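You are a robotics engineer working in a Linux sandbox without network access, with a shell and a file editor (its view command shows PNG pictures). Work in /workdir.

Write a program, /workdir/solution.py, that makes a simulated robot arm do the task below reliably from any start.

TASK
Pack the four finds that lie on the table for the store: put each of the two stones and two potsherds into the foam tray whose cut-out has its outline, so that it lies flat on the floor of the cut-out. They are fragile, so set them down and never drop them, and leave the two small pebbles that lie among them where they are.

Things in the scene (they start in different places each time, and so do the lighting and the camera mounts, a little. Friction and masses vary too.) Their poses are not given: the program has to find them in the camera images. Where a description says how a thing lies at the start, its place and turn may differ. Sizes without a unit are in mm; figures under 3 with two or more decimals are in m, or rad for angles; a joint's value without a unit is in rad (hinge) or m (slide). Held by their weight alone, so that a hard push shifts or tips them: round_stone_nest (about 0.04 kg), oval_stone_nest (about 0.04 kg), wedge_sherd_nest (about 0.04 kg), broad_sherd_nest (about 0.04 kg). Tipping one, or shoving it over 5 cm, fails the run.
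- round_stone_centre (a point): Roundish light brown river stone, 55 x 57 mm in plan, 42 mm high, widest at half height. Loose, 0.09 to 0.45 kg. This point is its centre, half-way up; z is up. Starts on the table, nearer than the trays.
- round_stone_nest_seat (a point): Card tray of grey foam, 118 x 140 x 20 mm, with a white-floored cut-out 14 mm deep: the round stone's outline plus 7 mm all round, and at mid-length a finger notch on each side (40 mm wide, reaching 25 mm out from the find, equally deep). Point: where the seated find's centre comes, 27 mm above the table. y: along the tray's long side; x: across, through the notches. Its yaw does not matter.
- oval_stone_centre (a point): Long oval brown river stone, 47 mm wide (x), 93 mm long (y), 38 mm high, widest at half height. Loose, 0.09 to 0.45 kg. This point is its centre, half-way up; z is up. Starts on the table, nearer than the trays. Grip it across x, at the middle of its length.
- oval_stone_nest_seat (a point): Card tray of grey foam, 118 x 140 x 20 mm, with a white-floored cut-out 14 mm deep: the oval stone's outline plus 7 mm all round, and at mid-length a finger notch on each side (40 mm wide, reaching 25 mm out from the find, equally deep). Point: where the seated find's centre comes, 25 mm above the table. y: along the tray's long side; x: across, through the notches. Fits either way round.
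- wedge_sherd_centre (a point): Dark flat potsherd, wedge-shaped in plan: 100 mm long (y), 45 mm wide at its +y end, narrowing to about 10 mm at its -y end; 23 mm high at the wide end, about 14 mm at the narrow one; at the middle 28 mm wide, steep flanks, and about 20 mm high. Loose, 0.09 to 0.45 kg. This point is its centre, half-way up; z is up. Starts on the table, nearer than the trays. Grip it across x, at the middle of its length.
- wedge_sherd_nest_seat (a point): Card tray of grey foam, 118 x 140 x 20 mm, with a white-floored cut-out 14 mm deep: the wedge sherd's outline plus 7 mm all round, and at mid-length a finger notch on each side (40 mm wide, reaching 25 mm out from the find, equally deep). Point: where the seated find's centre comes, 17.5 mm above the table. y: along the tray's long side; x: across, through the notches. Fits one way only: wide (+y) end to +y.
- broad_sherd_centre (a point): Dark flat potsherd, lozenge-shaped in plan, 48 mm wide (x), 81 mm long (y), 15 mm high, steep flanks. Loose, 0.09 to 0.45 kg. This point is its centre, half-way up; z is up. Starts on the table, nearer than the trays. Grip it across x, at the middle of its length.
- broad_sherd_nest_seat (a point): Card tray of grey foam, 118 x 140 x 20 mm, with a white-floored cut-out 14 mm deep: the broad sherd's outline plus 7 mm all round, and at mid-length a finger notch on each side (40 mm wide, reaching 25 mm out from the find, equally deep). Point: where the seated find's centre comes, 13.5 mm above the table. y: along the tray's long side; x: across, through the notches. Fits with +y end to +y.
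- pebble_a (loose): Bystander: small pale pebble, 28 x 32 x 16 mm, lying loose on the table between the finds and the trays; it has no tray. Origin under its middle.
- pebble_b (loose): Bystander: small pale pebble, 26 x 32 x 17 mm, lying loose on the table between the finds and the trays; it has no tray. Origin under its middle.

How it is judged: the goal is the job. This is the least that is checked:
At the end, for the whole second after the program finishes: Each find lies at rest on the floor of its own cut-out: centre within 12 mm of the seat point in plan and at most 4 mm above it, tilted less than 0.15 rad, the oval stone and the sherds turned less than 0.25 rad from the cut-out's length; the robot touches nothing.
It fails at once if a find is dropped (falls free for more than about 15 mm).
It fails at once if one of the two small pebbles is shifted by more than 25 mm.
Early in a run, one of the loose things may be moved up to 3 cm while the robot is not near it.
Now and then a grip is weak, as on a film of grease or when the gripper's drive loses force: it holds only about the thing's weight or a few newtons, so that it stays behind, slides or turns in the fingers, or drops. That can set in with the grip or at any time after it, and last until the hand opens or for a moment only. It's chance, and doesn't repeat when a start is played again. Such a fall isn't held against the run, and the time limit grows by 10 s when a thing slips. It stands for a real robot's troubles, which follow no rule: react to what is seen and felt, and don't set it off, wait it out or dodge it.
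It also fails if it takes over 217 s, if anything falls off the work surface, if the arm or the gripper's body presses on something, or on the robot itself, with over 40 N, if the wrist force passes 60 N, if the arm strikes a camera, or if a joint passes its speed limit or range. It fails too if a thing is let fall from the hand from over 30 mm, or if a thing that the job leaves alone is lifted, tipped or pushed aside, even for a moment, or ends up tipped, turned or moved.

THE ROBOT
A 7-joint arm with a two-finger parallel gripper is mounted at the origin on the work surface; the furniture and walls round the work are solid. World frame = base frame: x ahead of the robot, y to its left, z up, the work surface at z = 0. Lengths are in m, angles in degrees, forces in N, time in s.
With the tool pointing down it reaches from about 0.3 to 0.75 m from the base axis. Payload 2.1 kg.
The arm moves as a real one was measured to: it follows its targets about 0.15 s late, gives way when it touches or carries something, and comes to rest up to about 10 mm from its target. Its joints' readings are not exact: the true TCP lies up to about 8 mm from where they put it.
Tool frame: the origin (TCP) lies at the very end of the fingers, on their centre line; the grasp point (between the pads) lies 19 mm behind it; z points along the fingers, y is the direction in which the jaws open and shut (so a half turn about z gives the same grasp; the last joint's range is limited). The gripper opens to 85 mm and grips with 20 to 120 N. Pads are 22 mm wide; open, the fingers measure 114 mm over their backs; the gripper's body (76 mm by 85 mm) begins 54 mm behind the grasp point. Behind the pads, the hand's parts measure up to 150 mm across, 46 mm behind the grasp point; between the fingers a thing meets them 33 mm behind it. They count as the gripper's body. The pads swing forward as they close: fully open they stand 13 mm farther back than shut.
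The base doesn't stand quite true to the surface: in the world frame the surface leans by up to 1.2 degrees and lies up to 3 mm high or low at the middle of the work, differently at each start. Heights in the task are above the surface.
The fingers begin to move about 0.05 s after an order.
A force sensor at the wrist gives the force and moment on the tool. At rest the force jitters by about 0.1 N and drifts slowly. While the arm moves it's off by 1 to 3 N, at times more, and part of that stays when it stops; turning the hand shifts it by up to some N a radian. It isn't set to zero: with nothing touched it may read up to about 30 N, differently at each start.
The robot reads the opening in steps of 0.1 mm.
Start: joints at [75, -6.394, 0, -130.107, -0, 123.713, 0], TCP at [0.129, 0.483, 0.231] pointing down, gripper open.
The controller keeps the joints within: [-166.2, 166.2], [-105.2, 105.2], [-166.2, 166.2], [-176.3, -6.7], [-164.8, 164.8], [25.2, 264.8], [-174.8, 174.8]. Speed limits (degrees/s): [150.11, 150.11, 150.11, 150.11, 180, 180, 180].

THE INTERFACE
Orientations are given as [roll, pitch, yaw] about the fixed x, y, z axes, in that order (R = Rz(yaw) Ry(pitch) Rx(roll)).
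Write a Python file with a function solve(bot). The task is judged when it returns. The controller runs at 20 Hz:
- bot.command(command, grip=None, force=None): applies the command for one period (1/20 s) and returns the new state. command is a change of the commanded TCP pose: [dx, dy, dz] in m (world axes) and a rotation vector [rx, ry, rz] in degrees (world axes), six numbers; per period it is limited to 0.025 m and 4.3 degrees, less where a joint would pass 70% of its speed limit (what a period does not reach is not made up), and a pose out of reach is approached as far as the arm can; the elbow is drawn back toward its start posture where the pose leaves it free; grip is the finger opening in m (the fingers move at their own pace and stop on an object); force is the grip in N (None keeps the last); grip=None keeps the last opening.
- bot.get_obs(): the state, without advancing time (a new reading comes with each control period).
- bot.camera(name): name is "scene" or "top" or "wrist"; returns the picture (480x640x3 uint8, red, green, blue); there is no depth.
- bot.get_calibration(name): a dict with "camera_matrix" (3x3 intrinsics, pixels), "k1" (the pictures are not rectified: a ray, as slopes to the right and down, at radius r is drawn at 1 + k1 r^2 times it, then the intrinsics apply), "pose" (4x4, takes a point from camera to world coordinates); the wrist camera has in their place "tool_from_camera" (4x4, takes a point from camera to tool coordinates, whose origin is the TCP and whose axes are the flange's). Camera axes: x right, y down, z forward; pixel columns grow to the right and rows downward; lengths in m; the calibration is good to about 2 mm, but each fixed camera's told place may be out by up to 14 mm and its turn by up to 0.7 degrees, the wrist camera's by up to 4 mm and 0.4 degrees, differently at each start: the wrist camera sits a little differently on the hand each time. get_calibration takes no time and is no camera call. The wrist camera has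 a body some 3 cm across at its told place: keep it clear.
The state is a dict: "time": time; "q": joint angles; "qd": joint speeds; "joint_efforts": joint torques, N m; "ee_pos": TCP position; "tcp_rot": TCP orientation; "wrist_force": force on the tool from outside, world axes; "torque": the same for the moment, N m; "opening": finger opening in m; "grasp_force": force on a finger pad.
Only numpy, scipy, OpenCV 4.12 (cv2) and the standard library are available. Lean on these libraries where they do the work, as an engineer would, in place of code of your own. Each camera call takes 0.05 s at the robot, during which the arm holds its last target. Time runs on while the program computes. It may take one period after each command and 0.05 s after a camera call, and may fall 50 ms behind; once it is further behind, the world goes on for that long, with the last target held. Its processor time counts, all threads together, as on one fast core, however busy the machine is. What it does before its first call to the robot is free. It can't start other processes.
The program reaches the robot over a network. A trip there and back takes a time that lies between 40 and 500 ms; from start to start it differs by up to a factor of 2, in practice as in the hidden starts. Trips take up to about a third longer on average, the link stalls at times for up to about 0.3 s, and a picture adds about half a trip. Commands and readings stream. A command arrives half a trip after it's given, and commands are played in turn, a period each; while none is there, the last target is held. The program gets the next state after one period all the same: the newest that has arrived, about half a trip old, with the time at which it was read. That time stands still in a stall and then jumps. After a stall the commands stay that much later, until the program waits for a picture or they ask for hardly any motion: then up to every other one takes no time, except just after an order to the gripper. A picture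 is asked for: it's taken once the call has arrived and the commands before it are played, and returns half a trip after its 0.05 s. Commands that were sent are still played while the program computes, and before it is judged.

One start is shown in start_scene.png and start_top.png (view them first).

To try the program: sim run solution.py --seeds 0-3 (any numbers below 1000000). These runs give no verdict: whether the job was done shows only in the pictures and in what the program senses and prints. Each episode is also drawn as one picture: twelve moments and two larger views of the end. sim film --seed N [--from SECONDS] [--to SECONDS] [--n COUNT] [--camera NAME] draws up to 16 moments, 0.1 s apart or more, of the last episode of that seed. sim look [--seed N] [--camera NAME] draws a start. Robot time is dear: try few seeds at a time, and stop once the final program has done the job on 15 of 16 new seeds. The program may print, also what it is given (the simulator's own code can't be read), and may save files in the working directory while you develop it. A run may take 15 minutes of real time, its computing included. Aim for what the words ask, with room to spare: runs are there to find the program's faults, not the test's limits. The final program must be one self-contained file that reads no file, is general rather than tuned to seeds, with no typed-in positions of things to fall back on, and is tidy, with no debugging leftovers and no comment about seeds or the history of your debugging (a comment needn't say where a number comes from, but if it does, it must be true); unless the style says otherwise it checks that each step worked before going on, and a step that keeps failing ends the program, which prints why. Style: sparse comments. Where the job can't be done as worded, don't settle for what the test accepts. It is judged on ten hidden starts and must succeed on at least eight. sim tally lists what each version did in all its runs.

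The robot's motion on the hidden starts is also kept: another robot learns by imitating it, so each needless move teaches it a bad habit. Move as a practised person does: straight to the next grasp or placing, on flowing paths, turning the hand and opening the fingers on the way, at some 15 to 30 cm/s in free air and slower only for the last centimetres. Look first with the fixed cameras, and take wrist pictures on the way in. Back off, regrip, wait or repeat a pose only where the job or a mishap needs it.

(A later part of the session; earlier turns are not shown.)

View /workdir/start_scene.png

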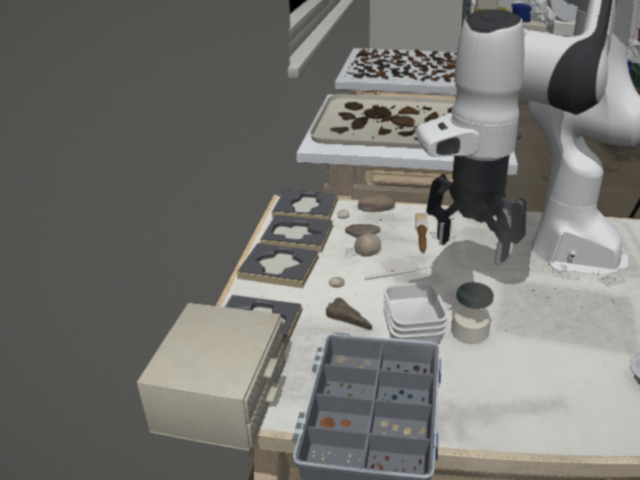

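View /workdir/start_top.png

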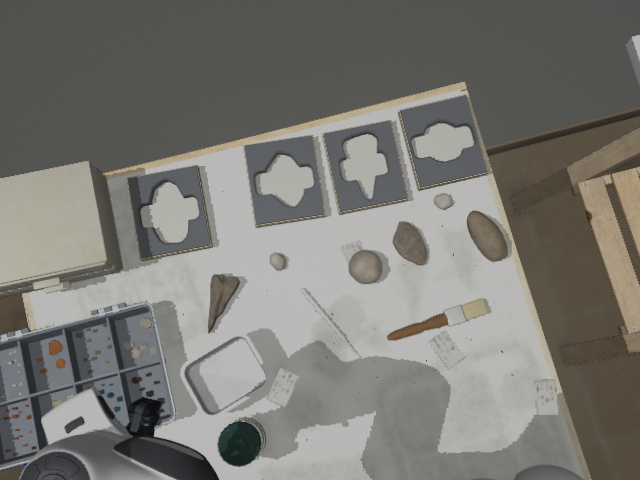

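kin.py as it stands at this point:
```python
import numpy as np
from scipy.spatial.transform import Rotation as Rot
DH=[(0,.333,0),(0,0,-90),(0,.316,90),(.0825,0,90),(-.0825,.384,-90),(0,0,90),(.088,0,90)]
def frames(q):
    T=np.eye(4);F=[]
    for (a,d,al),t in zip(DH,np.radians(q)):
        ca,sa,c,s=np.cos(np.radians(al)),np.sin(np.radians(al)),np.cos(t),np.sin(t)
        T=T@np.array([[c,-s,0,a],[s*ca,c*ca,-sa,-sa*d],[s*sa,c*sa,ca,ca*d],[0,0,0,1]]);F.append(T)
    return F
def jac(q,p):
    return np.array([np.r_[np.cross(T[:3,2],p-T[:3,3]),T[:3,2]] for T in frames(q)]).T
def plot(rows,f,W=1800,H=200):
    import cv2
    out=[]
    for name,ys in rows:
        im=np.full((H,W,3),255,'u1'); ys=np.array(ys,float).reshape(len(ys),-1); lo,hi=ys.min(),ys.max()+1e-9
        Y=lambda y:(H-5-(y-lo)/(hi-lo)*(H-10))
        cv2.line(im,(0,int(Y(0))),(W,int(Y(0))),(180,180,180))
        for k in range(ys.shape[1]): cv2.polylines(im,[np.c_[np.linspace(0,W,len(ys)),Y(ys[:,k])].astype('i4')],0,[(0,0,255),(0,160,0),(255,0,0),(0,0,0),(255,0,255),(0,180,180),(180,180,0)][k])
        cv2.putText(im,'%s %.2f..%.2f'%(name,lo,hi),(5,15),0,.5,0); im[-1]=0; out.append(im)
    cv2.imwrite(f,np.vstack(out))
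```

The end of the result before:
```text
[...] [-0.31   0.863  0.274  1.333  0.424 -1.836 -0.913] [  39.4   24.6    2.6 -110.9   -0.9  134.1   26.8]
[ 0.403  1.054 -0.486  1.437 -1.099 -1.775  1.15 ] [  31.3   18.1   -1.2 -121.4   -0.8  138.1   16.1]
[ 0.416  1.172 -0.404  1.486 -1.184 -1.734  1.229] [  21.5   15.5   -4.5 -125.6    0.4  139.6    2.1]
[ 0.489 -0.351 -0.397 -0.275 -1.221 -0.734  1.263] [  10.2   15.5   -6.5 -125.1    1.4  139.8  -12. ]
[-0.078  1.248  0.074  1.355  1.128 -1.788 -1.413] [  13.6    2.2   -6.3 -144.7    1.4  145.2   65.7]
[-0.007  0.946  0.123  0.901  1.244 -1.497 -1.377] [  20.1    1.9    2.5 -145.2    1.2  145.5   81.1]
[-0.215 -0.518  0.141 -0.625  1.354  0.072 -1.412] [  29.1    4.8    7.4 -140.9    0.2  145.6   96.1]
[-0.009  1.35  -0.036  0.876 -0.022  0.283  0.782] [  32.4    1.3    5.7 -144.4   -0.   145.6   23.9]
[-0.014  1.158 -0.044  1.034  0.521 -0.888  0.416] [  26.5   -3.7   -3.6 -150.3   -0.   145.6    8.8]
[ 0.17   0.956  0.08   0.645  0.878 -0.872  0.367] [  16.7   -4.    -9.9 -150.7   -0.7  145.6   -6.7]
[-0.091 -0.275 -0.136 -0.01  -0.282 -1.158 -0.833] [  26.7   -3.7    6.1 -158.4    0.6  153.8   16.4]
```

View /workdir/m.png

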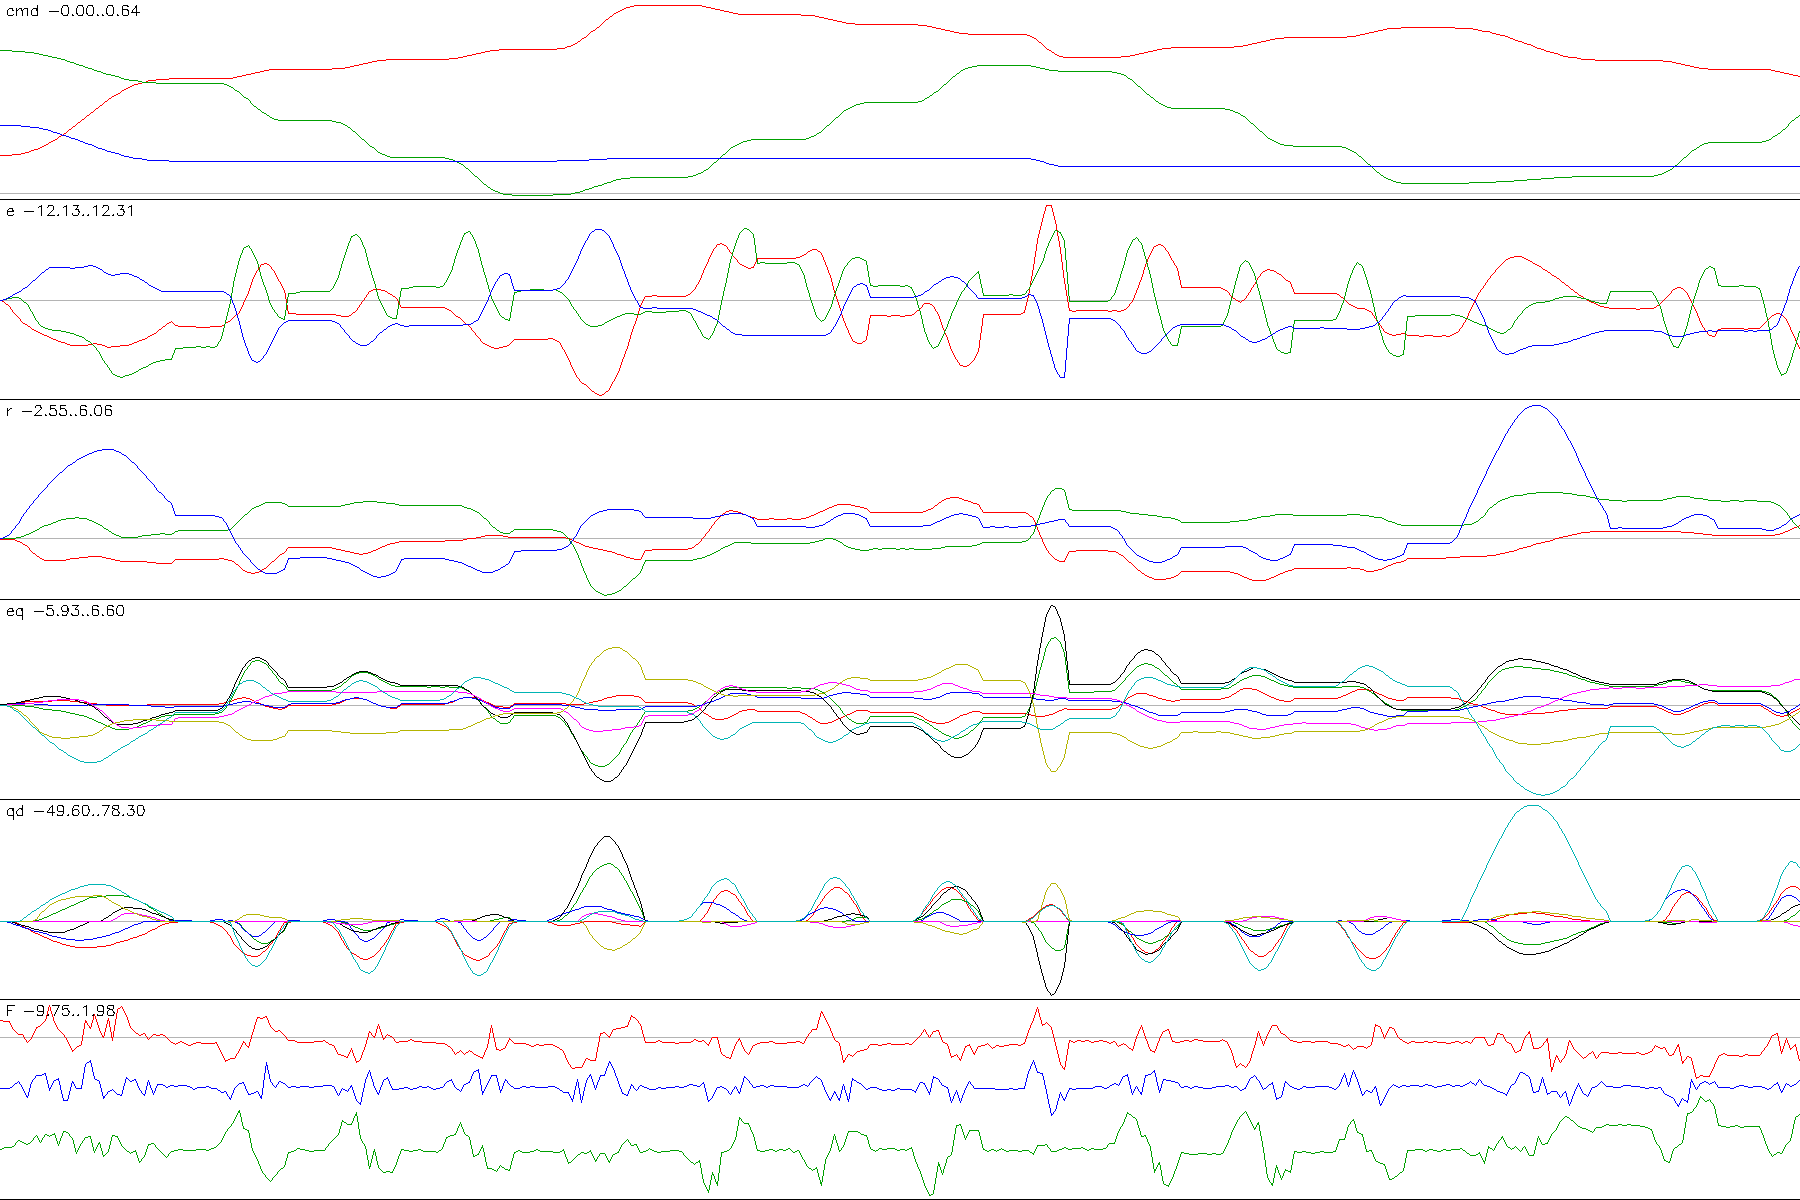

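```bash
cd /workdir; cat > t4.py <<'E'
from kin import *
import pickle,glob
from scipy.optimize import least_squares
np.set_printoptions(precision=3,suppress=True,linewidth=150)
D=pickle.load(open(glob.glob('d/p1*')[0],'rb'));L=D['log']
C=np.array([l[0] for l in L]);Q=np.radians([l[1]['q'] for l in L]);t=np.array([l[1]['time'] for l in L])
def fk(q):
    T=frames(np.degrees(q))[-1];p=T[:3,3]+.28*T[:3,2];return p,T[:3,:3],jac(np.degrees(q),p)
q0=np.radians([75,-6.394,0,-130.107,0,123.713,0])
def ik(k,W=np.ones(7)):
    q=q0.copy();out=[]
    for c in C:
        for it in range(2):
            p,R,J=fk(q);e=np.r_[c[:3]-p,Rot.from_matrix(Rot.from_euler('xyz',[180,0,c[3]],degrees=True).as_matrix()@R.T).as_rotvec()]
            Ji=np.linalg.pinv(J);q=q+Ji@e+(it==0)*k*(np.eye(7)-Ji@J)@(q0-q)
        out.append(q)
    return np.array(out)
for k in [0,.002,.005,.01,.02,.05,.1]:
    q=ik(k);print(k,np.degrees(np.abs(q[:-9]-Q[9:]).mean(0)))
E
python3 t4.py
```

```text
0 [26.209  1.671 27.051  1.227  7.513  1.418  5.365]
0.002 [23.82   1.564 24.579  1.227  6.876  1.414  4.96 ]
0.005 [22.101  1.511 22.8    1.228  6.39   1.412  4.655]
0.01 [21.016  1.468 21.669  1.229  6.026  1.409  4.426]
0.02 [20.394  1.426 21.005  1.229  5.75   1.396  4.252]
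0.05 [20.053  1.382 20.624  1.226  5.557  1.375  4.128]
0.1 [19.96   1.363 20.516  1.224  5.496  1.365  4.088]
```

```bash
cd /workdir; sed -i 's/@(q0-q)/@(W*(q0-q))/; s/^for k in.*/for k in [.01,.02,.03,.05,.07,.1,.2]:/; s/q=ik(k);/q=ik(k,np.eye(7)[2]);/' t4.py; python3 t4.py
```

```text
0.01 [6.666 1.252 6.857 1.234 2.316 1.397 2.179]
0.02 [2.364 1.232 2.401 1.233 1.141 1.383 1.492]
0.03 [0.871 1.224 0.851 1.232 0.775 1.377 1.464]
0.05 [1.414 1.218 1.419 1.232 0.847 1.376 1.584]
0.07 [2.398 1.214 2.426 1.232 0.93  1.377 1.634]
0.1 [3.367 1.211 3.398 1.232 0.987 1.378 1.684]
0.2 [4.694 1.209 4.74  1.232 1.048 1.379 1.724]
```

```bash
cd /workdir; sed -i '/^for k in/,$d' t4.py; cat >> t4.py <<'E'
QC=ik(.035,np.eye(7)[2])
JJ=np.array([fk(q)[2] for q in Q]);P=np.array([l[1]['ee_pos'] for l in L])
def sim(X):
    B=len(X);Kq,Dq,f=np.exp(X[:,:7]),np.exp(X[:,7:14]),np.exp(X[:,14:21]);kx=np.repeat(np.exp(X[:,21:23]),3,1);dx=np.repeat(np.exp(X[:,23:25]),3,1);dl=X[:,25]
    dt=.025;ts=np.arange(t[0],t[-1]+dt,dt);q=np.tile(Q[0],(B,1));out=[];v=q*0
    tt=np.stack([t,t+.0499],1).ravel(); qq=np.stack([np.r_[QC[:1],QC[:-1]],QC],1).reshape(-1,7)
    qc=np.array([[np.interp(ts-d,tt,qq[:,j]) for j in range(7)] for d in dl])
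    I=np.eye(7)
    for i,s in enumerate(ts):
        J=JJ[min(np.searchsorted(t,s),len(t)-1)]
        K=np.einsum('ai,ba,aj->bij',J,kx,J)+Kq[:,:,None]*I
        M=(np.einsum('ai,ba,aj->bij',J[:3],np.exp(X[:,26:27])*np.ones(3),J[:3])+np.exp(X[:,27])[:,None,None]*I)/dt
        A=np.einsum('ai,ba,aj->bij',J,dx,J)+Dq[:,:,None]*I+K*dt+M
        b=np.einsum('bij,bj->bi',K,qc[:,:,i]-q)+np.einsum('bij,bj->bi',M,v)
        for it in range(6):
            for j in range(7):
                r=b[:,j]-(A[:,j]*v).sum(1)+A[:,j,j]*v[:,j];v[:,j]=np.sign(r)*np.maximum(abs(r)-f[:,j],0)/A[:,j,j]
        q=q+v*dt;out.append(q)
    out=np.array(out)
    return np.array([[np.interp(t,ts,out[:,b,j]) for j in range(7)] for b in range(B)]).transpose(0,2,1)
x0=np.r_[np.log([40,30,50,25,35,25,10, 4,6,5,5,3,2,1, .5,.8,.5,.8,.6,.5,.3, 750,15,37,2]),.3,np.log([3,.1])]
def res(X):
    e=np.einsum('tij,btj->bti',JJ,sim(X)-Q)*np.r_[1e3,1e3,1e3,200,200,200]
    w=np.ones(28);w[:7]=30
    return np.c_[e.reshape(len(X),-1),(X-x0)*w*3]
def jc(x):
    r=res(np.r_[[x],x+np.eye(28)*.003]);return (r[1:]-r[0]).T/.003
r=least_squares(lambda x:res(x[None])[0],x0,jc,max_nfev=14,verbose=1)
print(np.exp(r.x[:7]),np.exp(r.x[7:14]),np.exp(r.x[14:21]),np.exp(r.x[21:25]),r.x[25],np.exp(r.x[26:]));e=r.fun[:-28].reshape(-1,6);print(e.std(0))
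plot([('e',e[:,:3]),('r',e[:,3:]/200*57)],'m.png',H=300)
E
time python3 t4.py
```

```text
The maximum number of function evaluations is exceeded.
Function evaluations 14, initial cost 2.4487e+04, final cost 3.0959e+03, first-order optimality 3.00e+01.
[38.883 29.653 50.299 25.736 35.266 25.682  9.777] [4.304 4.376 5.031 4.926 7.068 2.509 0.999] [0.413 0.625 0.507 0.479 0.712 0.905 0.25 ] [173.008   5.514   1.641   0.811] 0.34379441163731617 [1.557 0.072]
[0.991 1.153 1.453 0.634 0.727 0.811]

real	0m22.336s
user	0m27.627s
sys	0m0.148s
```

```bash
cd /workdir; cat > t5.py <<'E'
import cv2,numpy as np,pickle,glob
D=pickle.load(open(glob.glob('d/p1*')[0],'rb'));S=D['shots']
def crop(im,u,v,r=80,g=.7): return cv2.resize((255*(im[v-r:v+r,u-r:u+r,::-1]/255.)**g).astype('u1'),(480,480),interpolation=cv2.INTER_CUBIC)
w0=[pickle.load(open(f,'rb'))['wrist'][0] for f in sorted(glob.glob('d/p0*'))]
t=[crop(S[0][0],130,165),crop(S[1][0],295,170),crop(S[17][0],560,245),crop(S[13][0],325,190),
crop(S[2][0],140,180),crop(S[3][0],330,180),crop(S[17][0],230,250),crop(S[12][0],290,340),
crop(S[18][0],240,320,40),crop(S[18][0],480,320,40),crop(w0[1],240,320,40),crop(w0[1],480,320,40)]
cv2.imwrite('m.png',np.vstack([np.hstack(t[i:i+4]) for i in (0,4,8)]))
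E
python3 t5.py; for s in $(seq 10 39); do sim look --seed $s --camera top; done | tail -1
```

View /workdir/m.png

```text
picture: /workdir/pics/look_38.png
```

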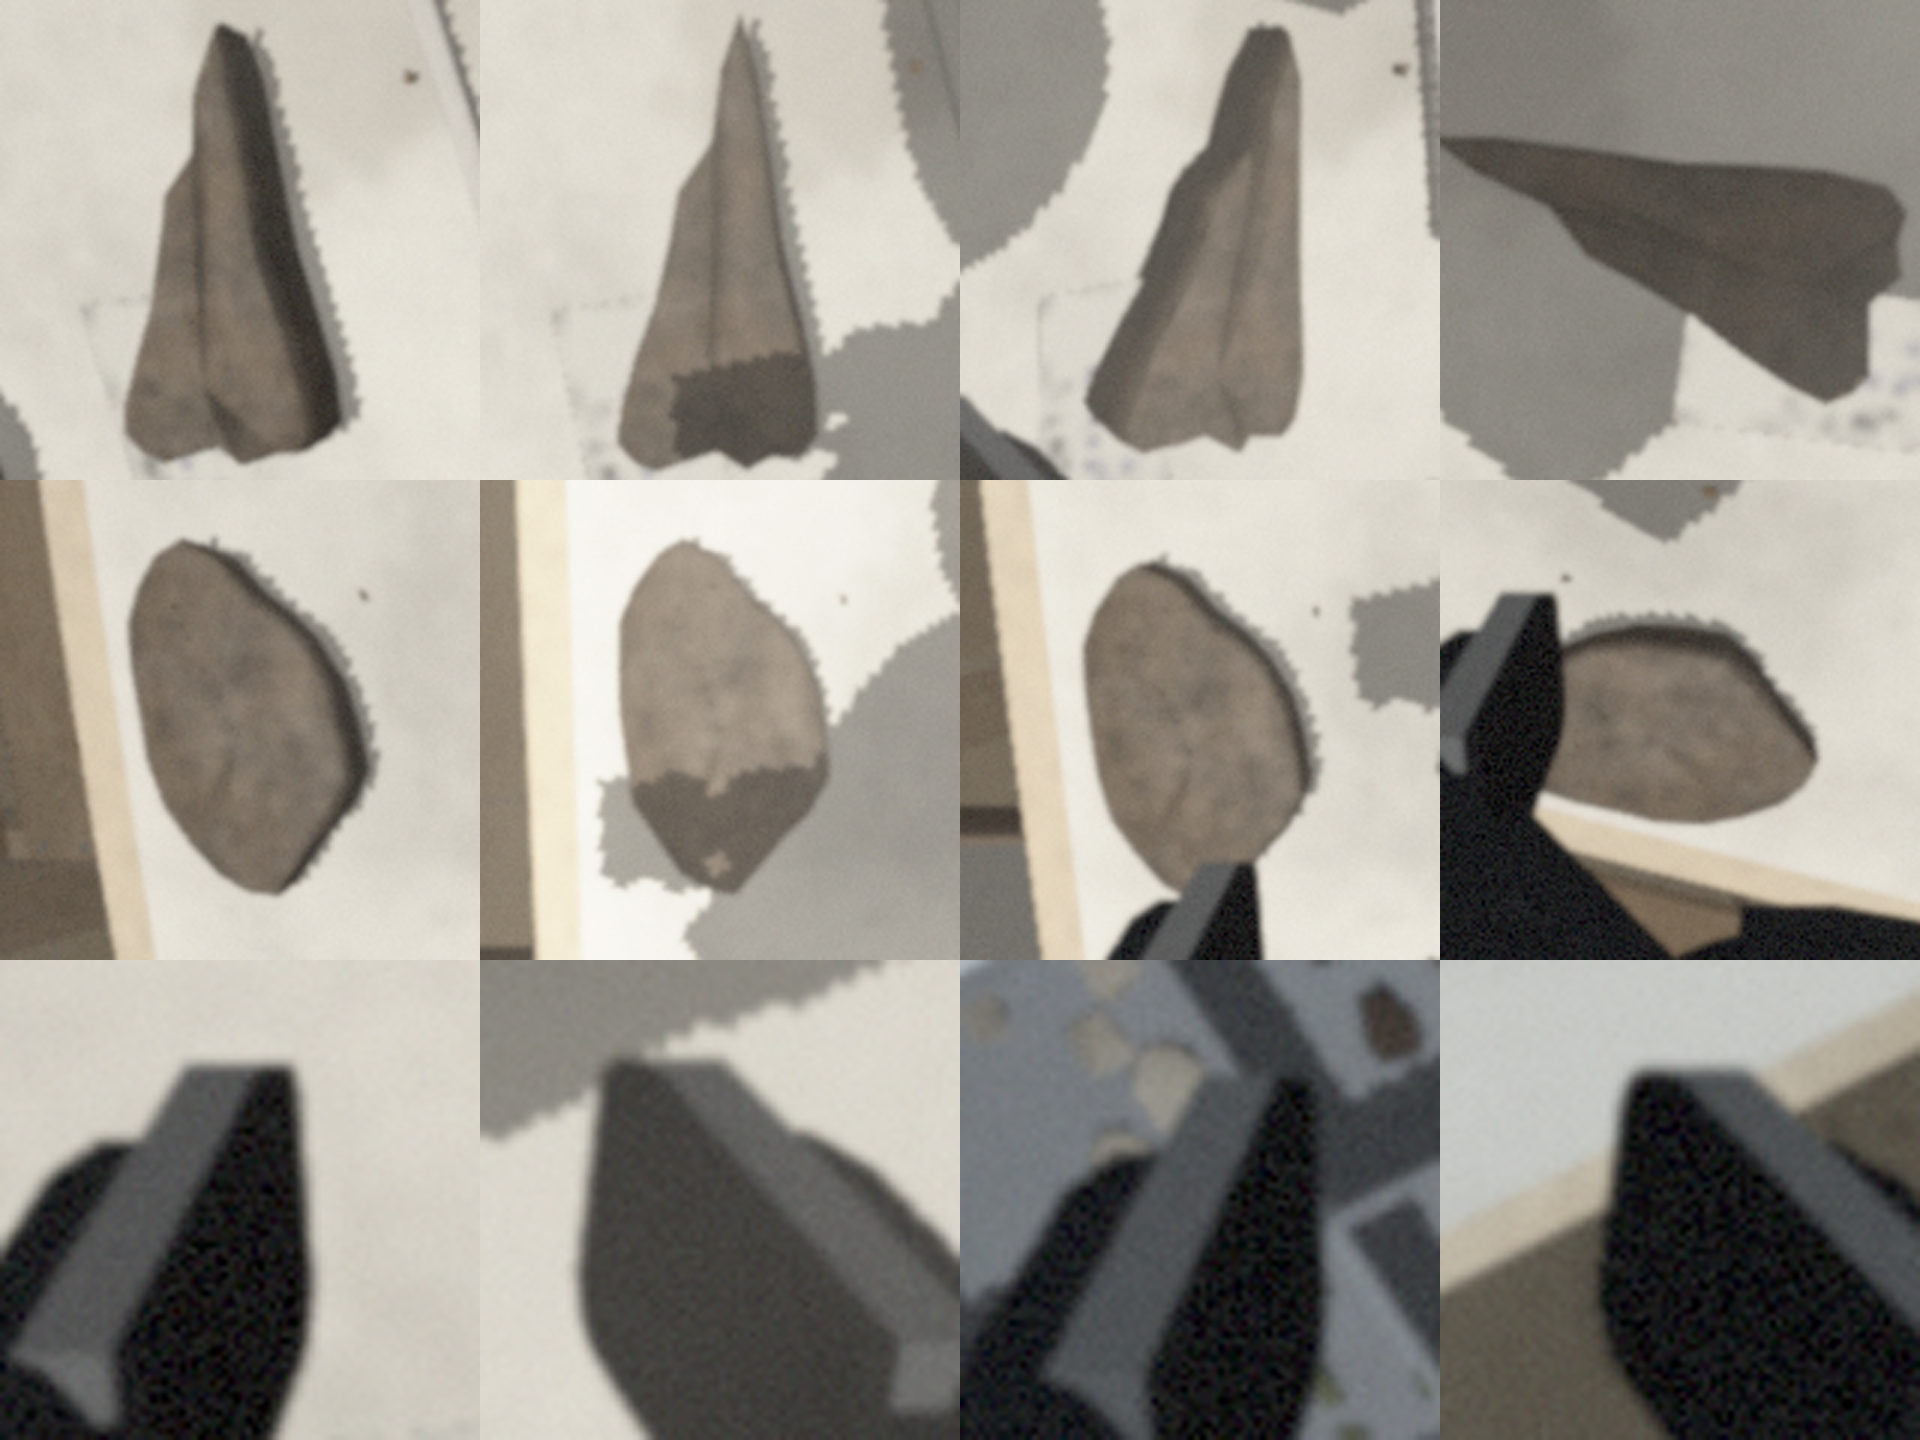

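```bash
cd /workdir; cat > v1.py <<'E'
import cv2
import numpy as np
from scipy.optimize import least_squares
from scipy.spatial.transform import Rotation as Rot

def pose(p, yaw=0.0):
    T = np.eye(4)
    T[:3, :3], T[:3, 3] = Rot.from_rotvec([0, 0, yaw]).as_matrix(), p
    return T
def apply(T, P):
    return P @ T[:3, :3].T + T[:3, 3]
def nudged(T, d):
    out = T.copy()
    out[:3, :3] = cv2.Rodrigues(np.array(d[3:], float))[0] @ T[:3, :3]
    out[:3, 3] += d[:3]
    return out
def tool_pose(o):
    T = pose(o["ee_pos"]); T[:3, :3] = Rot.from_euler("xyz", o["tcp_rot"], degrees=True).as_matrix()
    return T
def normals(P):
    t = np.roll(P, -1, 0) - np.roll(P, 1, 0)
    n = t[:, ::-1] * [1, -1] * np.sign(cv2.contourArea(P.astype("f4"), True))
    return n / (np.linalg.norm(n, axis=1, keepdims=True) + 1e-12)
def sample(img, uv):
    return cv2.remap(img, uv.astype("f4"), None, cv2.INTER_LINEAR, borderMode=cv2.BORDER_REPLICATE)
def densify(P,n):
    return (P[...,:,None,:]+(np.roll(P,-1,-2)-P)[...,:,None,:]*((np.arange(n)+.5)/n)[:,None]).reshape(*P.shape[:-2],-1,P.shape[-1])
class View:
    def __init__(self, image, cal, T):
        self.image, self.K, self.k1, self.T = image, cal["camera_matrix"], cal["k1"], T
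        f = cv2.GaussianBlur(image.astype("f4"), (0, 0), 0.9) + 4
        r, g, b = cv2.split(np.log(f))
        self.f = {'light':g,'red':r-g,'tan':r-b}
        self.hidden=np.zeros(g.shape,'u1')
    def project(self, P):
        p = (P - self.T[:3, 3]) @ self.T[:3, :3]
        s = p[..., :2] / p[..., 2:]
        return s * (1 + self.k1 * (s * s).sum(-1, keepdims=True)) * self.K[0, 0] + self.K[:2, 2]
    def back(self,uv,z):
        s=cv2.undistortPoints(np.array(uv,float).reshape(-1,1,2),self.K,np.array([self.k1,0,0,0]))[:,0]
        d=np.c_[s,np.ones(len(s))]@self.T[:3,:3].T
        return self.T[:3,3]+d*((z-self.T[2,3])/d[:,2:])
    def contour(self,rings,side):
        uv=self.project(rings); n=normals(uv.mean(0))
        lv=np.argmax(side*(uv*n).sum(-1),0); k=np.arange(len(lv))
        return lv,uv[lv,k],normals(uv[lv,k])
    def edges(self,feat,uv,n,reach):
        t=np.arange(-reach-2,reach+2.1,.5)
        pts=uv[:,None]+t[:,None]*n[:,None]
        tan=n[:,::-1]*[1,-1]
        p=sum(sample(self.f[feat],pts+k*tan[:,None]) for k in (-1.5,0,1.5))/3
        if feat=='light':
            p=np.exp(p); a,b=p[:,1:-7],p[:,7:-1]; c=p[:,3:-5]-p[:,5:-3]
            step=np.log(a/b); slope=c
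        else:
            step=p[:,1:-7]-p[:,7:-1]; slope=step
        t=t[4:-4]; i=np.argmax(step*(1-.3*abs(t)/reach),1)
        w=np.maximum(slope,0)**2*(abs(t-t[i][:,None])<=2)+1e-12
        ok=(sample(self.hidden,uv[None])[0]==0)&(uv>3).all(1)&(uv<[637,477]).all(1)
        return (w*t).sum(1)/w.sum(1),step[np.arange(len(i)),i],ok
E
cat > t6.py <<'E'
from v1 import *
import pickle,glob
np.set_printoptions(precision=4,suppress=True,linewidth=150)
D=pickle.load(open(glob.glob('d/p1*')[0],'rb'));S=D['shots'][:19];cal=D['cal']['wrist']
V=[View(s[0],cal,tool_pose(s[1])@cal['tool_from_camera']) for s in S]
hand=(np.median([s[0][...,1] for s in S],0)<50)&(np.percentile([s[0][...,1] for s in S],90,axis=0)<75)
hand=cv2.dilate(hand.astype('u1'),np.ones((11,11)))
for v in V: v.hidden=hand
def blob(v,m,seed):
    cs=cv2.findContours(m.astype('u1'),cv2.RETR_LIST,cv2.CHAIN_APPROX_NONE)[0]
    return min([c for c in cs if cv2.pointPolygonTest(c,seed,0)>0],key=cv2.contourArea)[:,0].astype(float)
def resample(P,n):
    P=np.r_[P,P[:1]];s=np.r_[0,np.cumsum(np.linalg.norm(np.diff(P,axis=0),axis=1))];t=np.linspace(0,s[-1],n,endpoint=False)
    return np.c_[np.interp(t,s,P[:,0]),np.interp(t,s,P[:,1])]
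M={}
for k,i,seed,cor in [('oval',5,(140,180),[(38,78),(218,88),(218,288),(62,278)]),('wedge',6,(175,210),[(83,103),(260,119),(253,307),(96,294)]),('broad',7,(180,210),[(84,105),(260,112),(257,305),(104,291)]),('round',6,(545,215),[(476,124),(636,120),(607,300),(471,307)])]:
    v=V[i];c=v.back(cor,.02);d=c[2]+c[3]-c[0]-c[1];T=pose([*c.mean(0)[:2],0],np.arctan2(d[1],d[0]))
    P=apply(np.linalg.inv(T),v.back(blob(v,v.f['light']>np.log(105 if k=='round' else 130),seed),.011))[:,:2]
    M['t_'+k]=dict(T=T,P=resample(P,56))
for k,i,seed,h in [('oval',0,(325,235),.038),('wedge',1,(295,190),.02),('broad',3,(330,180),.015),('round',10,(300,105),.042)]:
    v=V[i];P=v.back(blob(v,cv2.GaussianBlur(v.f['red'],(0,0),1.2)>.085,seed),h/2)
    d=np.linalg.svd(P-P.mean(0))[2][0];d*=np.sign(d[0]);T=pose([*P.mean(0)[:2],0],np.arctan2(d[1],d[0]))
    M[k]=dict(T=T,P=resample(apply(np.linalg.inv(T),P)[:,:2],20 if h>.03 else 32),h=h)
def rings(k,P,ex):
    z=lambda P,z:np.c_[P,np.ones(len(P))*z]
    if k[:2]=='t_': return np.array([z(P,.006),z(P,.02)])
    h=M[k]['h']
    if h>.03:
        a=np.radians(np.arange(-48,49,12)); return np.array([z(P*np.cos(x),h/2*(1+np.sin(x))+ex[0]) for x in a])
    top=h+(P[:,0]*.09-.0012 if k=='wedge' else 0)
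    return np.array([z(P,.002+ex[0]),z(P,top-.002+ex[1])])
RIM=densify(np.array([[.07,.059,.02],[-.07,.059,.02],[-.07,-.059,.02],[.07,-.059,.02]]),12)
keys=list(M);N={k:normals(M[k]['P']) for k in keys}
nx=6+3+2+len(V)*6+sum(5+len(M[k]['P']) for k in keys);x=np.zeros(nx)
def unpack(x):
    tfc=nudged(cal['tool_from_camera'],x[:6]);W=nudged(pose([.5,.2,0]),[0,0,x[6],x[7],x[8],0])@pose([-.5,-.2,0]);i=11
    for v,s in zip(V,S): v.T=nudged(tool_pose(s[1]),x[i:i+6])@tfc;i+=6
    out={};reg=[x[:3]/.004,x[3:6]/.005,x[11:i]/np.tile([4e-4]*3+[.001]*3,len(V))]
    for k in keys:
        m=M[k];n=len(m['P']);T=W@nudged(m['T'],[x[i],x[i+1],0,0,0,x[i+2]]);dn=x[i+5:i+5+n];P=m['P']+N[k]*dn[:,None]
        reg+=[dn/.004,(dn-np.roll(dn,1))/.002,x[i+3:i+5]/.002]
        out[k]=(T,P,apply(T,rings(k,P,x[i+3:i+5])),x[i+3:i+5]);i+=5+n
        if k[:2]=='t_': out['r'+k]=(T,None,apply(T,RIM*[1+x[9],1+x[10],1])[None],None)
    return out,np.concatenate(reg)
for reach in [14,10,6,4,3,3]:
    out,_=unpack(x);obs=[]
    for vi,v in enumerate(V):
        for k,(T,P,R,_) in out.items():
            c=v.project(T[:3,3])
            if not(30<c[0]<610 and 0<c[1]<400):continue
            lv,uv,n=v.contour(R,-1 if k[:2]=='t_' else 1)
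            if k[:2]=='t_': d,s,ok=v.edges('light',uv,n,reach);ok&=s>.3
            elif k[:2]=='rt': d,s,ok=v.edges('tan',uv,-n,reach);d=-d;ok&=s>.08
            else: d,s,ok=v.edges('red',uv,n,reach);ok&=s>.03
            obs.append((vi,k,lv[ok],np.nonzero(ok)[0],(uv+d[:,None]*n)[ok],n[ok]))
    def res(x):
        out,reg=unpack(x)
        return np.concatenate([((V[vi].project(out[k][2][lv,j])-uv)*n).sum(1) for vi,k,lv,j,uv,n in obs]+[reg*.7])
    for it in range(2):
        r=res(x);J=np.array([(res(x+1e-5*e)-r)/1e-5 for e in np.eye(nx)]).T
        w=1/np.sqrt(1+(r/(reach/4))**2);w[-len(unpack(x)[1]):]=1
        x-=np.linalg.lstsq(J*w[:,None],r*w,rcond=1e-9)[0]
    print(reach,np.median(abs(res(x))),x[:11])
out,_=unpack(x);print(x[11:11+6*len(V)].reshape(-1,6)*1e3);print({k:out[k][3] for k in keys})
pickle.dump((out,x[:11]),open('ba.pkl','wb'))
ims=[]
for v in [V[i] for i in (0,2,5,6,10,13)]:
    im=cv2.resize(v.image[...,::-1],None,fx=1.5,fy=1.5)
    for k,o in out.items():
        for p in v.contour(o[2],-1 if k[:2]=='t_' else 1)[1]:
            if abs(p).max()<700: cv2.circle(im,tuple((p*1.5+.75).astype(int)),1,(0,255,0),-1)
    ims.append(im)
cv2.imwrite('m.png',np.vstack([np.hstack(ims[i:i+2]) for i in (0,2,4)]))
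E
time python3 t6.py
```

View /workdir/m.png

```text
14 0.4335883201534668 [-0.0008 -0.0019  0.0074  0.0044 -0.0017 -0.0072 -0.0051  0.0014 -0.0013  0.0001 -0.0238]
10 0.38648399723920995 [-0.0007 -0.0019  0.0072  0.005  -0.0021 -0.0069 -0.0049 -0.     -0.0018  0.0088 -0.0279]
6 0.34369444274880023 [-0.0004 -0.0018  0.0076  0.0052 -0.0029 -0.0069 -0.0055 -0.0003 -0.0023  0.0111 -0.0299]
4 0.3049829314134129 [-0.0003 -0.0018  0.0076  0.0051 -0.0033 -0.0068 -0.0057 -0.0004 -0.0029  0.0112 -0.0309]
3 0.27419070609350416 [-0.0002 -0.0018  0.0077  0.0051 -0.0036 -0.0067 -0.0059 -0.0003 -0.0029  0.0111 -0.0314]
3 0.27164613154716233 [-0.0002 -0.0018  0.0077  0.0052 -0.0035 -0.0067 -0.0059 -0.0003 -0.0028  0.0111 -0.0316]
[[-0.0723 -0.3986  0.1364 -0.842  -0.6113 -0.1474]
 [-0.4464  0.3584  0.0219 -0.1158  0.2404  0.3468]
 [-0.4954  0.7808  0.0318  0.2169 -0.0049  1.1417]
 [-0.4306  1.2611  0.3142  0.9843 -0.3846  1.7664]
 [ 0.4863 -0.4387  1.2077 -1.3191 -0.8781  0.4793]
 [ 0.2247  0.1812  0.1772  2.2952 -0.1895  0.5206]
 [ 0.0645  0.0522  0.1854  0.901   0.2135  0.7531]
 [ 0.4725  0.4148 -0.2028  1.0841 -0.4172  0.9932]
 [ 0.9572  0.2936  0.5078  0.1023  0.2022  0.8307]
 [ 0.2628 -0.4532 -0.5234  0.198   0.1356 -0.7503]
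 [ 0.3099 -0.2428  0.0527  0.7039  0.7406 -0.8691]
 [ 0.2232  0.532   0.1394 -0.0137 -0.0412  0.1598]
 [ 0.1456 -0.0129 -0.1102  0.1723 -0.074  -1.4778]
 [-0.0323  0.2545 -0.4304 -0.1526  0.6286 -0.4886]
 [-0.0762 -0.2632 -0.9166 -0.681   1.9473 -1.0039]
 [-0.2077 -0.6336  0.0464 -0.1771  0.187  -1.1863]
 [-0.5556 -0.4783 -0.0665 -0.3601  0.4049 -0.2828]
 [-0.6295  0.2657 -0.0658  0.0118  0.1078 -0.2132]
 [-0.2005 -1.4729 -0.5053 -0.9063  0.2763 -0.314 ]]
{'t_oval': array([-0., -0.]), 't_wedge': array([ 0., -0.]), 't_broad': array([-0., -0.]), 't_round': array([-0.,  0.]), 'oval': array([0.0028, 0.    ]), 'wedge': array([0.004 , 0.0042]), 'broad': array([0.0033, 0.0004]), 'round': array([0.0004, 0.    ])}

real	0m34.233s
user	0m41.674s
sys	0m0.742s
```

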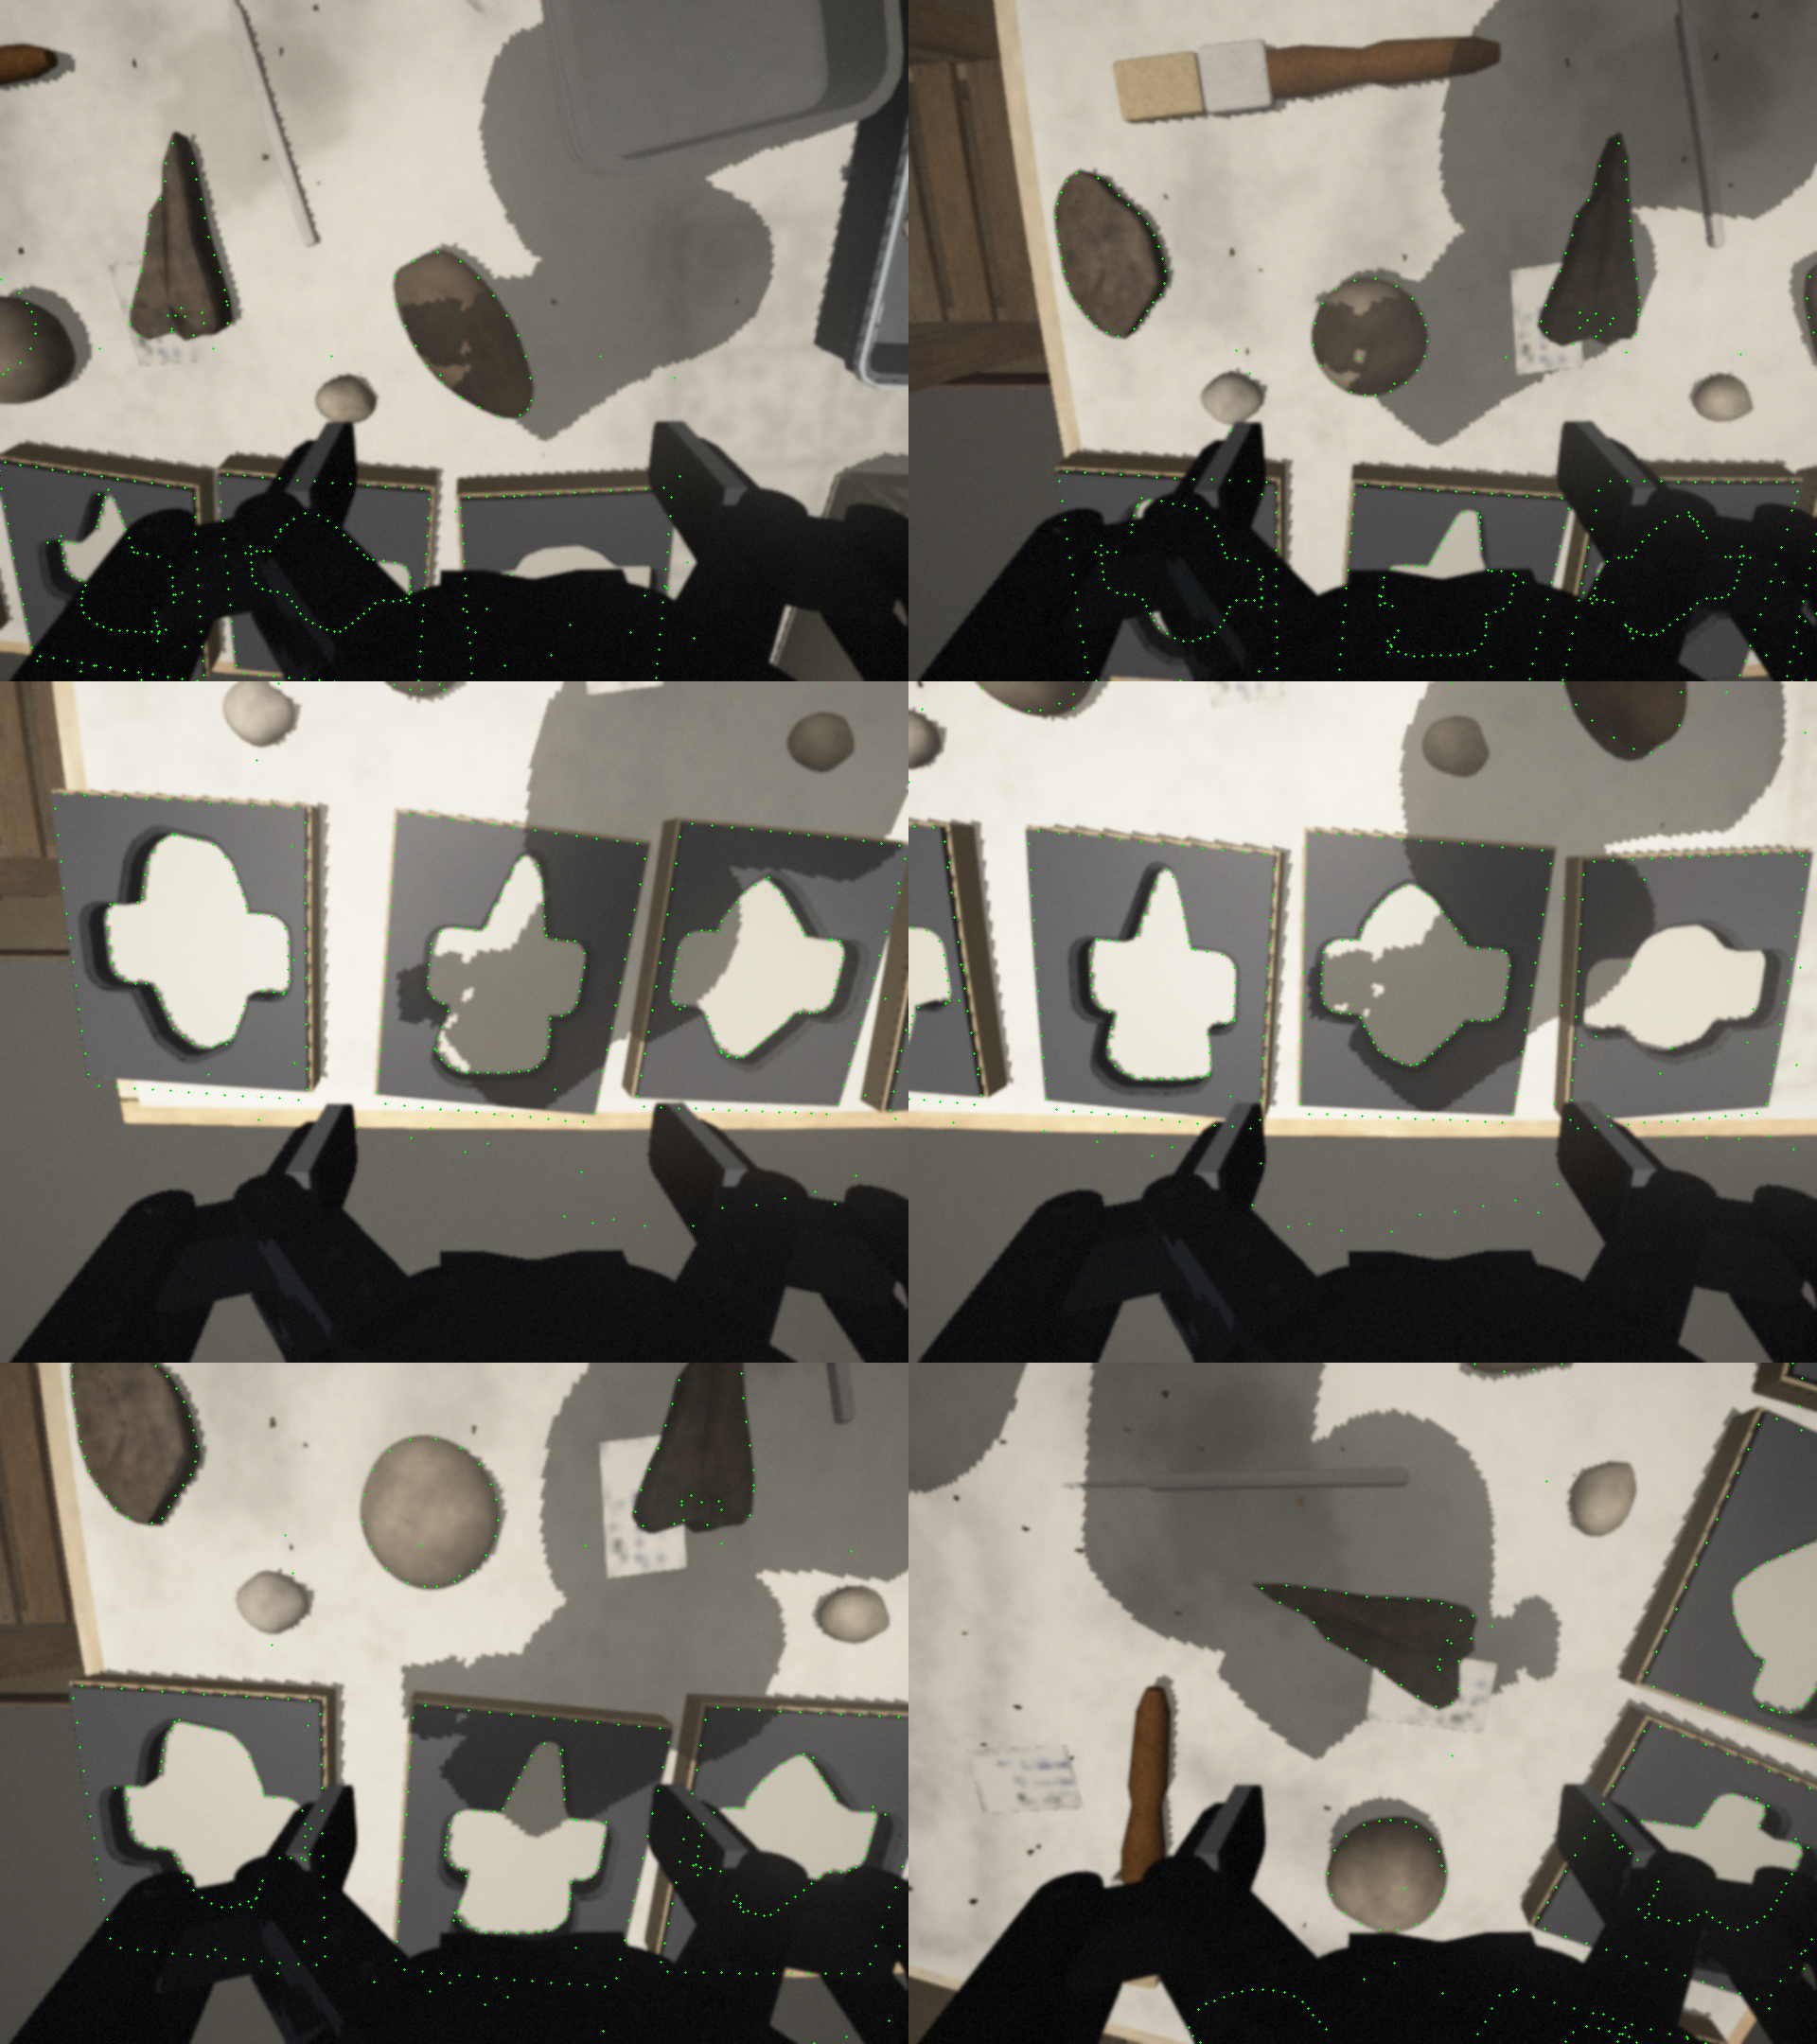

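```bash
cd /workdir; python3 - <<'E'
s=open('t6.py').read()
s=s.replace("    M['t_'+k]=dict","""    if k=='round':
        m=np.zeros((300,300),'u1');cv2.circle(m,(150,150),70,1,-1);cv2.rectangle(m,(110,46),(190,254),1,-1)
        P=(blob(0,cv2.medianBlur(m,15),(150,150))-150)/2000
    M['t_'+k]=dict""")
s=s.replace("    d=np.linalg.svd","    P=P[cv2.convexHull(P[:,:2].astype('f4'),returnPoints=False)[:,0]];P=np.c_[resample(P[:,:2],200),np.zeros(200)]\n    d=np.linalg.svd")
s=s.replace(">.085,seed",">.075,seed").replace("('wedge',1,(295,190)","('wedge',13,(350,195)")
s=s.replace("[[.07,.059,.02],[-.07,.059,.02],[-.07,-.059,.02],[.07,-.059,.02]]","[[.068,.057,.02],[-.068,.057,.02],[-.068,-.057,.02],[.068,-.057,.02]]")
s=s.replace("v.edges('tan',uv,-n,reach);d=-d;ok&=s>.08","v.edges('tan',uv,-n,min(reach,6));d=-d;ok&=(s>.08)&(RIM[:,0]<.0679)")
s=s.replace("reg=[x[:3]/.004,","reg=[(View(S[0][0][:9,:9],cal,tfc).project(TIP)-TIPUV).ravel()*[5,.3,5,.3],x[:3]/.004,")
s=s.replace("keys=list(M)","TIP=np.array([[-.008,.0427,-.0133],[-.008,-.0427,-.0133]]);TIPUV=np.array([[248.6,297.2],[460.6,296]])\nkeys=list(M)")
s=s.replace("[14,10,6,4,3,3]","[14,10,6,6,4,4,3,3]")
s=s.replace("            if abs(p).max()<700","            if abs(p).max()<700 and np.linalg.norm(o[0][:2,3]-v.T[:2,3])<.3")
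s+='''
print(View(S[0][0][:9,:9],cal,nudged(cal['tool_from_camera'],x[:6])).project(TIP))
im=np.full((600,1600,3),255,'u1');SH={}
for i,k in enumerate(['round','oval','wedge','broad']):
    H=out['t_'+k][1]*1e3;P=out[k][1]*1e3;best=None
    def f(d):
        Q=P@Rot.from_rotvec([0,0,d[2]]).as_matrix()[:2,:2].T+d[:2];c=cv2.convexHull(Q.astype('f4'))
        return np.array([-cv2.pointPolygonTest(c,tuple(h),True)-7 for h in H if abs(h[0])>23]),Q
    rs=[least_squares(lambda d:f(d)[0],[.1,.1,a+.01],loss='soft_l1',diff_step=.01) for a in ([0,np.pi] if k!='round' else np.arange(0,6.2,.7))]
    r=min(rs,key=lambda r:r.cost);Q=f(r.x)[1];print(k,[round(r.cost,1) for r in rs],r.x,r.fun.mean(),Q.min(0),Q.max(0),H.min(0),H.max(0));SH[k]=(Q,H)
    for A,c in((H,(0,0,0)),(Q,(0,0,255))):
        A=(np.c_[200+400*i-A[:,1]*3.5,300-A[:,0]*3.5]).astype('i4');cv2.polylines(im,[A],1,c)
        for a in A: cv2.circle(im,tuple(a),2,c)
cv2.imwrite('m2.png',im);pickle.dump(SH,open('sh.pkl','wb'))
'''
open('t6.py','w').write(s)
E
time python3 t6.py | grep -v '^ \['
```

View /workdir/m2.png

```text
14 0.3662839500240894 [-0.0005 -0.0024  0.0024  0.0033 -0.0027 -0.0066 -0.0005 -0.0007 -0.0027 -0.0057  0.0056]
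10 0.30680645951808716 [-0.0004 -0.0024  0.0024  0.0039 -0.0028 -0.0066 -0.0003 -0.001  -0.0031  0.0055  0.0048]
6 0.29191844403283296 [-0.0003 -0.0024  0.0024  0.004  -0.0037 -0.0064 -0.0004 -0.001  -0.003   0.0055  0.004 ]
6 0.29766311336279205 [-0.0003 -0.0023  0.0024  0.0042 -0.0034 -0.0065 -0.0004 -0.0009 -0.0032  0.0065  0.004 ]
4 0.26788394756162615 [-0.0001 -0.0023  0.0023  0.0043 -0.004  -0.0066 -0.0004 -0.0005 -0.0033  0.0066  0.0031]
4 0.26415965980498196 [-0.0001 -0.0023  0.0023  0.0044 -0.004  -0.0066 -0.0005 -0.0003 -0.0036  0.0065  0.0028]
3 0.24271706196806514 [ 0.     -0.0023  0.0023  0.0043 -0.0044 -0.0066 -0.0004 -0.0003 -0.0028  0.005   0.0023]
3 0.23640243971765623 [ 0.0001 -0.0023  0.0023  0.0042 -0.0045 -0.0066 -0.0004 -0.0003 -0.0026  0.0037  0.0021]
[[ 0.126  -0.566   0.0461 -0.8694 -0.3161  0.0958]
{'t_oval': array([-0., -0.]), 't_wedge': array([-0., -0.]), 't_broad': array([0., 0.]), 't_round': array([ 0., -0.]), 'oval': array([0.0028, 0.    ]), 'wedge': array([0.004 , 0.0038]), 'broad': array([0.0034, 0.0005]), 'round': array([ 0.0005, -0.    ])}
[[248.662  298.1341]
round [np.float64(7.2), np.float64(7.2), np.float64(18.8), np.float64(7.8), np.float64(7.6), np.float64(7.6), np.float64(16.8), np.float64(7.2), np.float64(7.2)] [-0.2077  0.9598 -0.1686] 0.7041344951056918 [-28.0852 -26.4655] [27.9291 27.7889] [-34.9466 -52.5892] [35.7296 53.2903]
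oval [np.float64(13.4), np.float64(36.5)] [-1.1576  0.0643  0.006 ] 0.8688537168309644 [-46.5119 -23.4302] [45.3906 22.3581] [-54.3464 -47.9276] [53.0108 48.697 ]
wedge [np.float64(35.4), np.float64(250.2)] [ 9.3796  2.4647 -0.0043] 1.7763099537456861 [-44.1417 -20.4296] [49.0667 21.4115] [-56.6819 -37.4697] [56.9167 41.5988]
broad [np.float64(20.9), np.float64(25.5)] [ 0.688  -1.7392  0.1142] 1.4308776872080307 [-38.575  -22.6894] [39.4585 23.3454] [-47.627  -49.2788] [48.034  48.7869]

real	0m59.113s
user	1m5.894s
sys	0m4.046s
```

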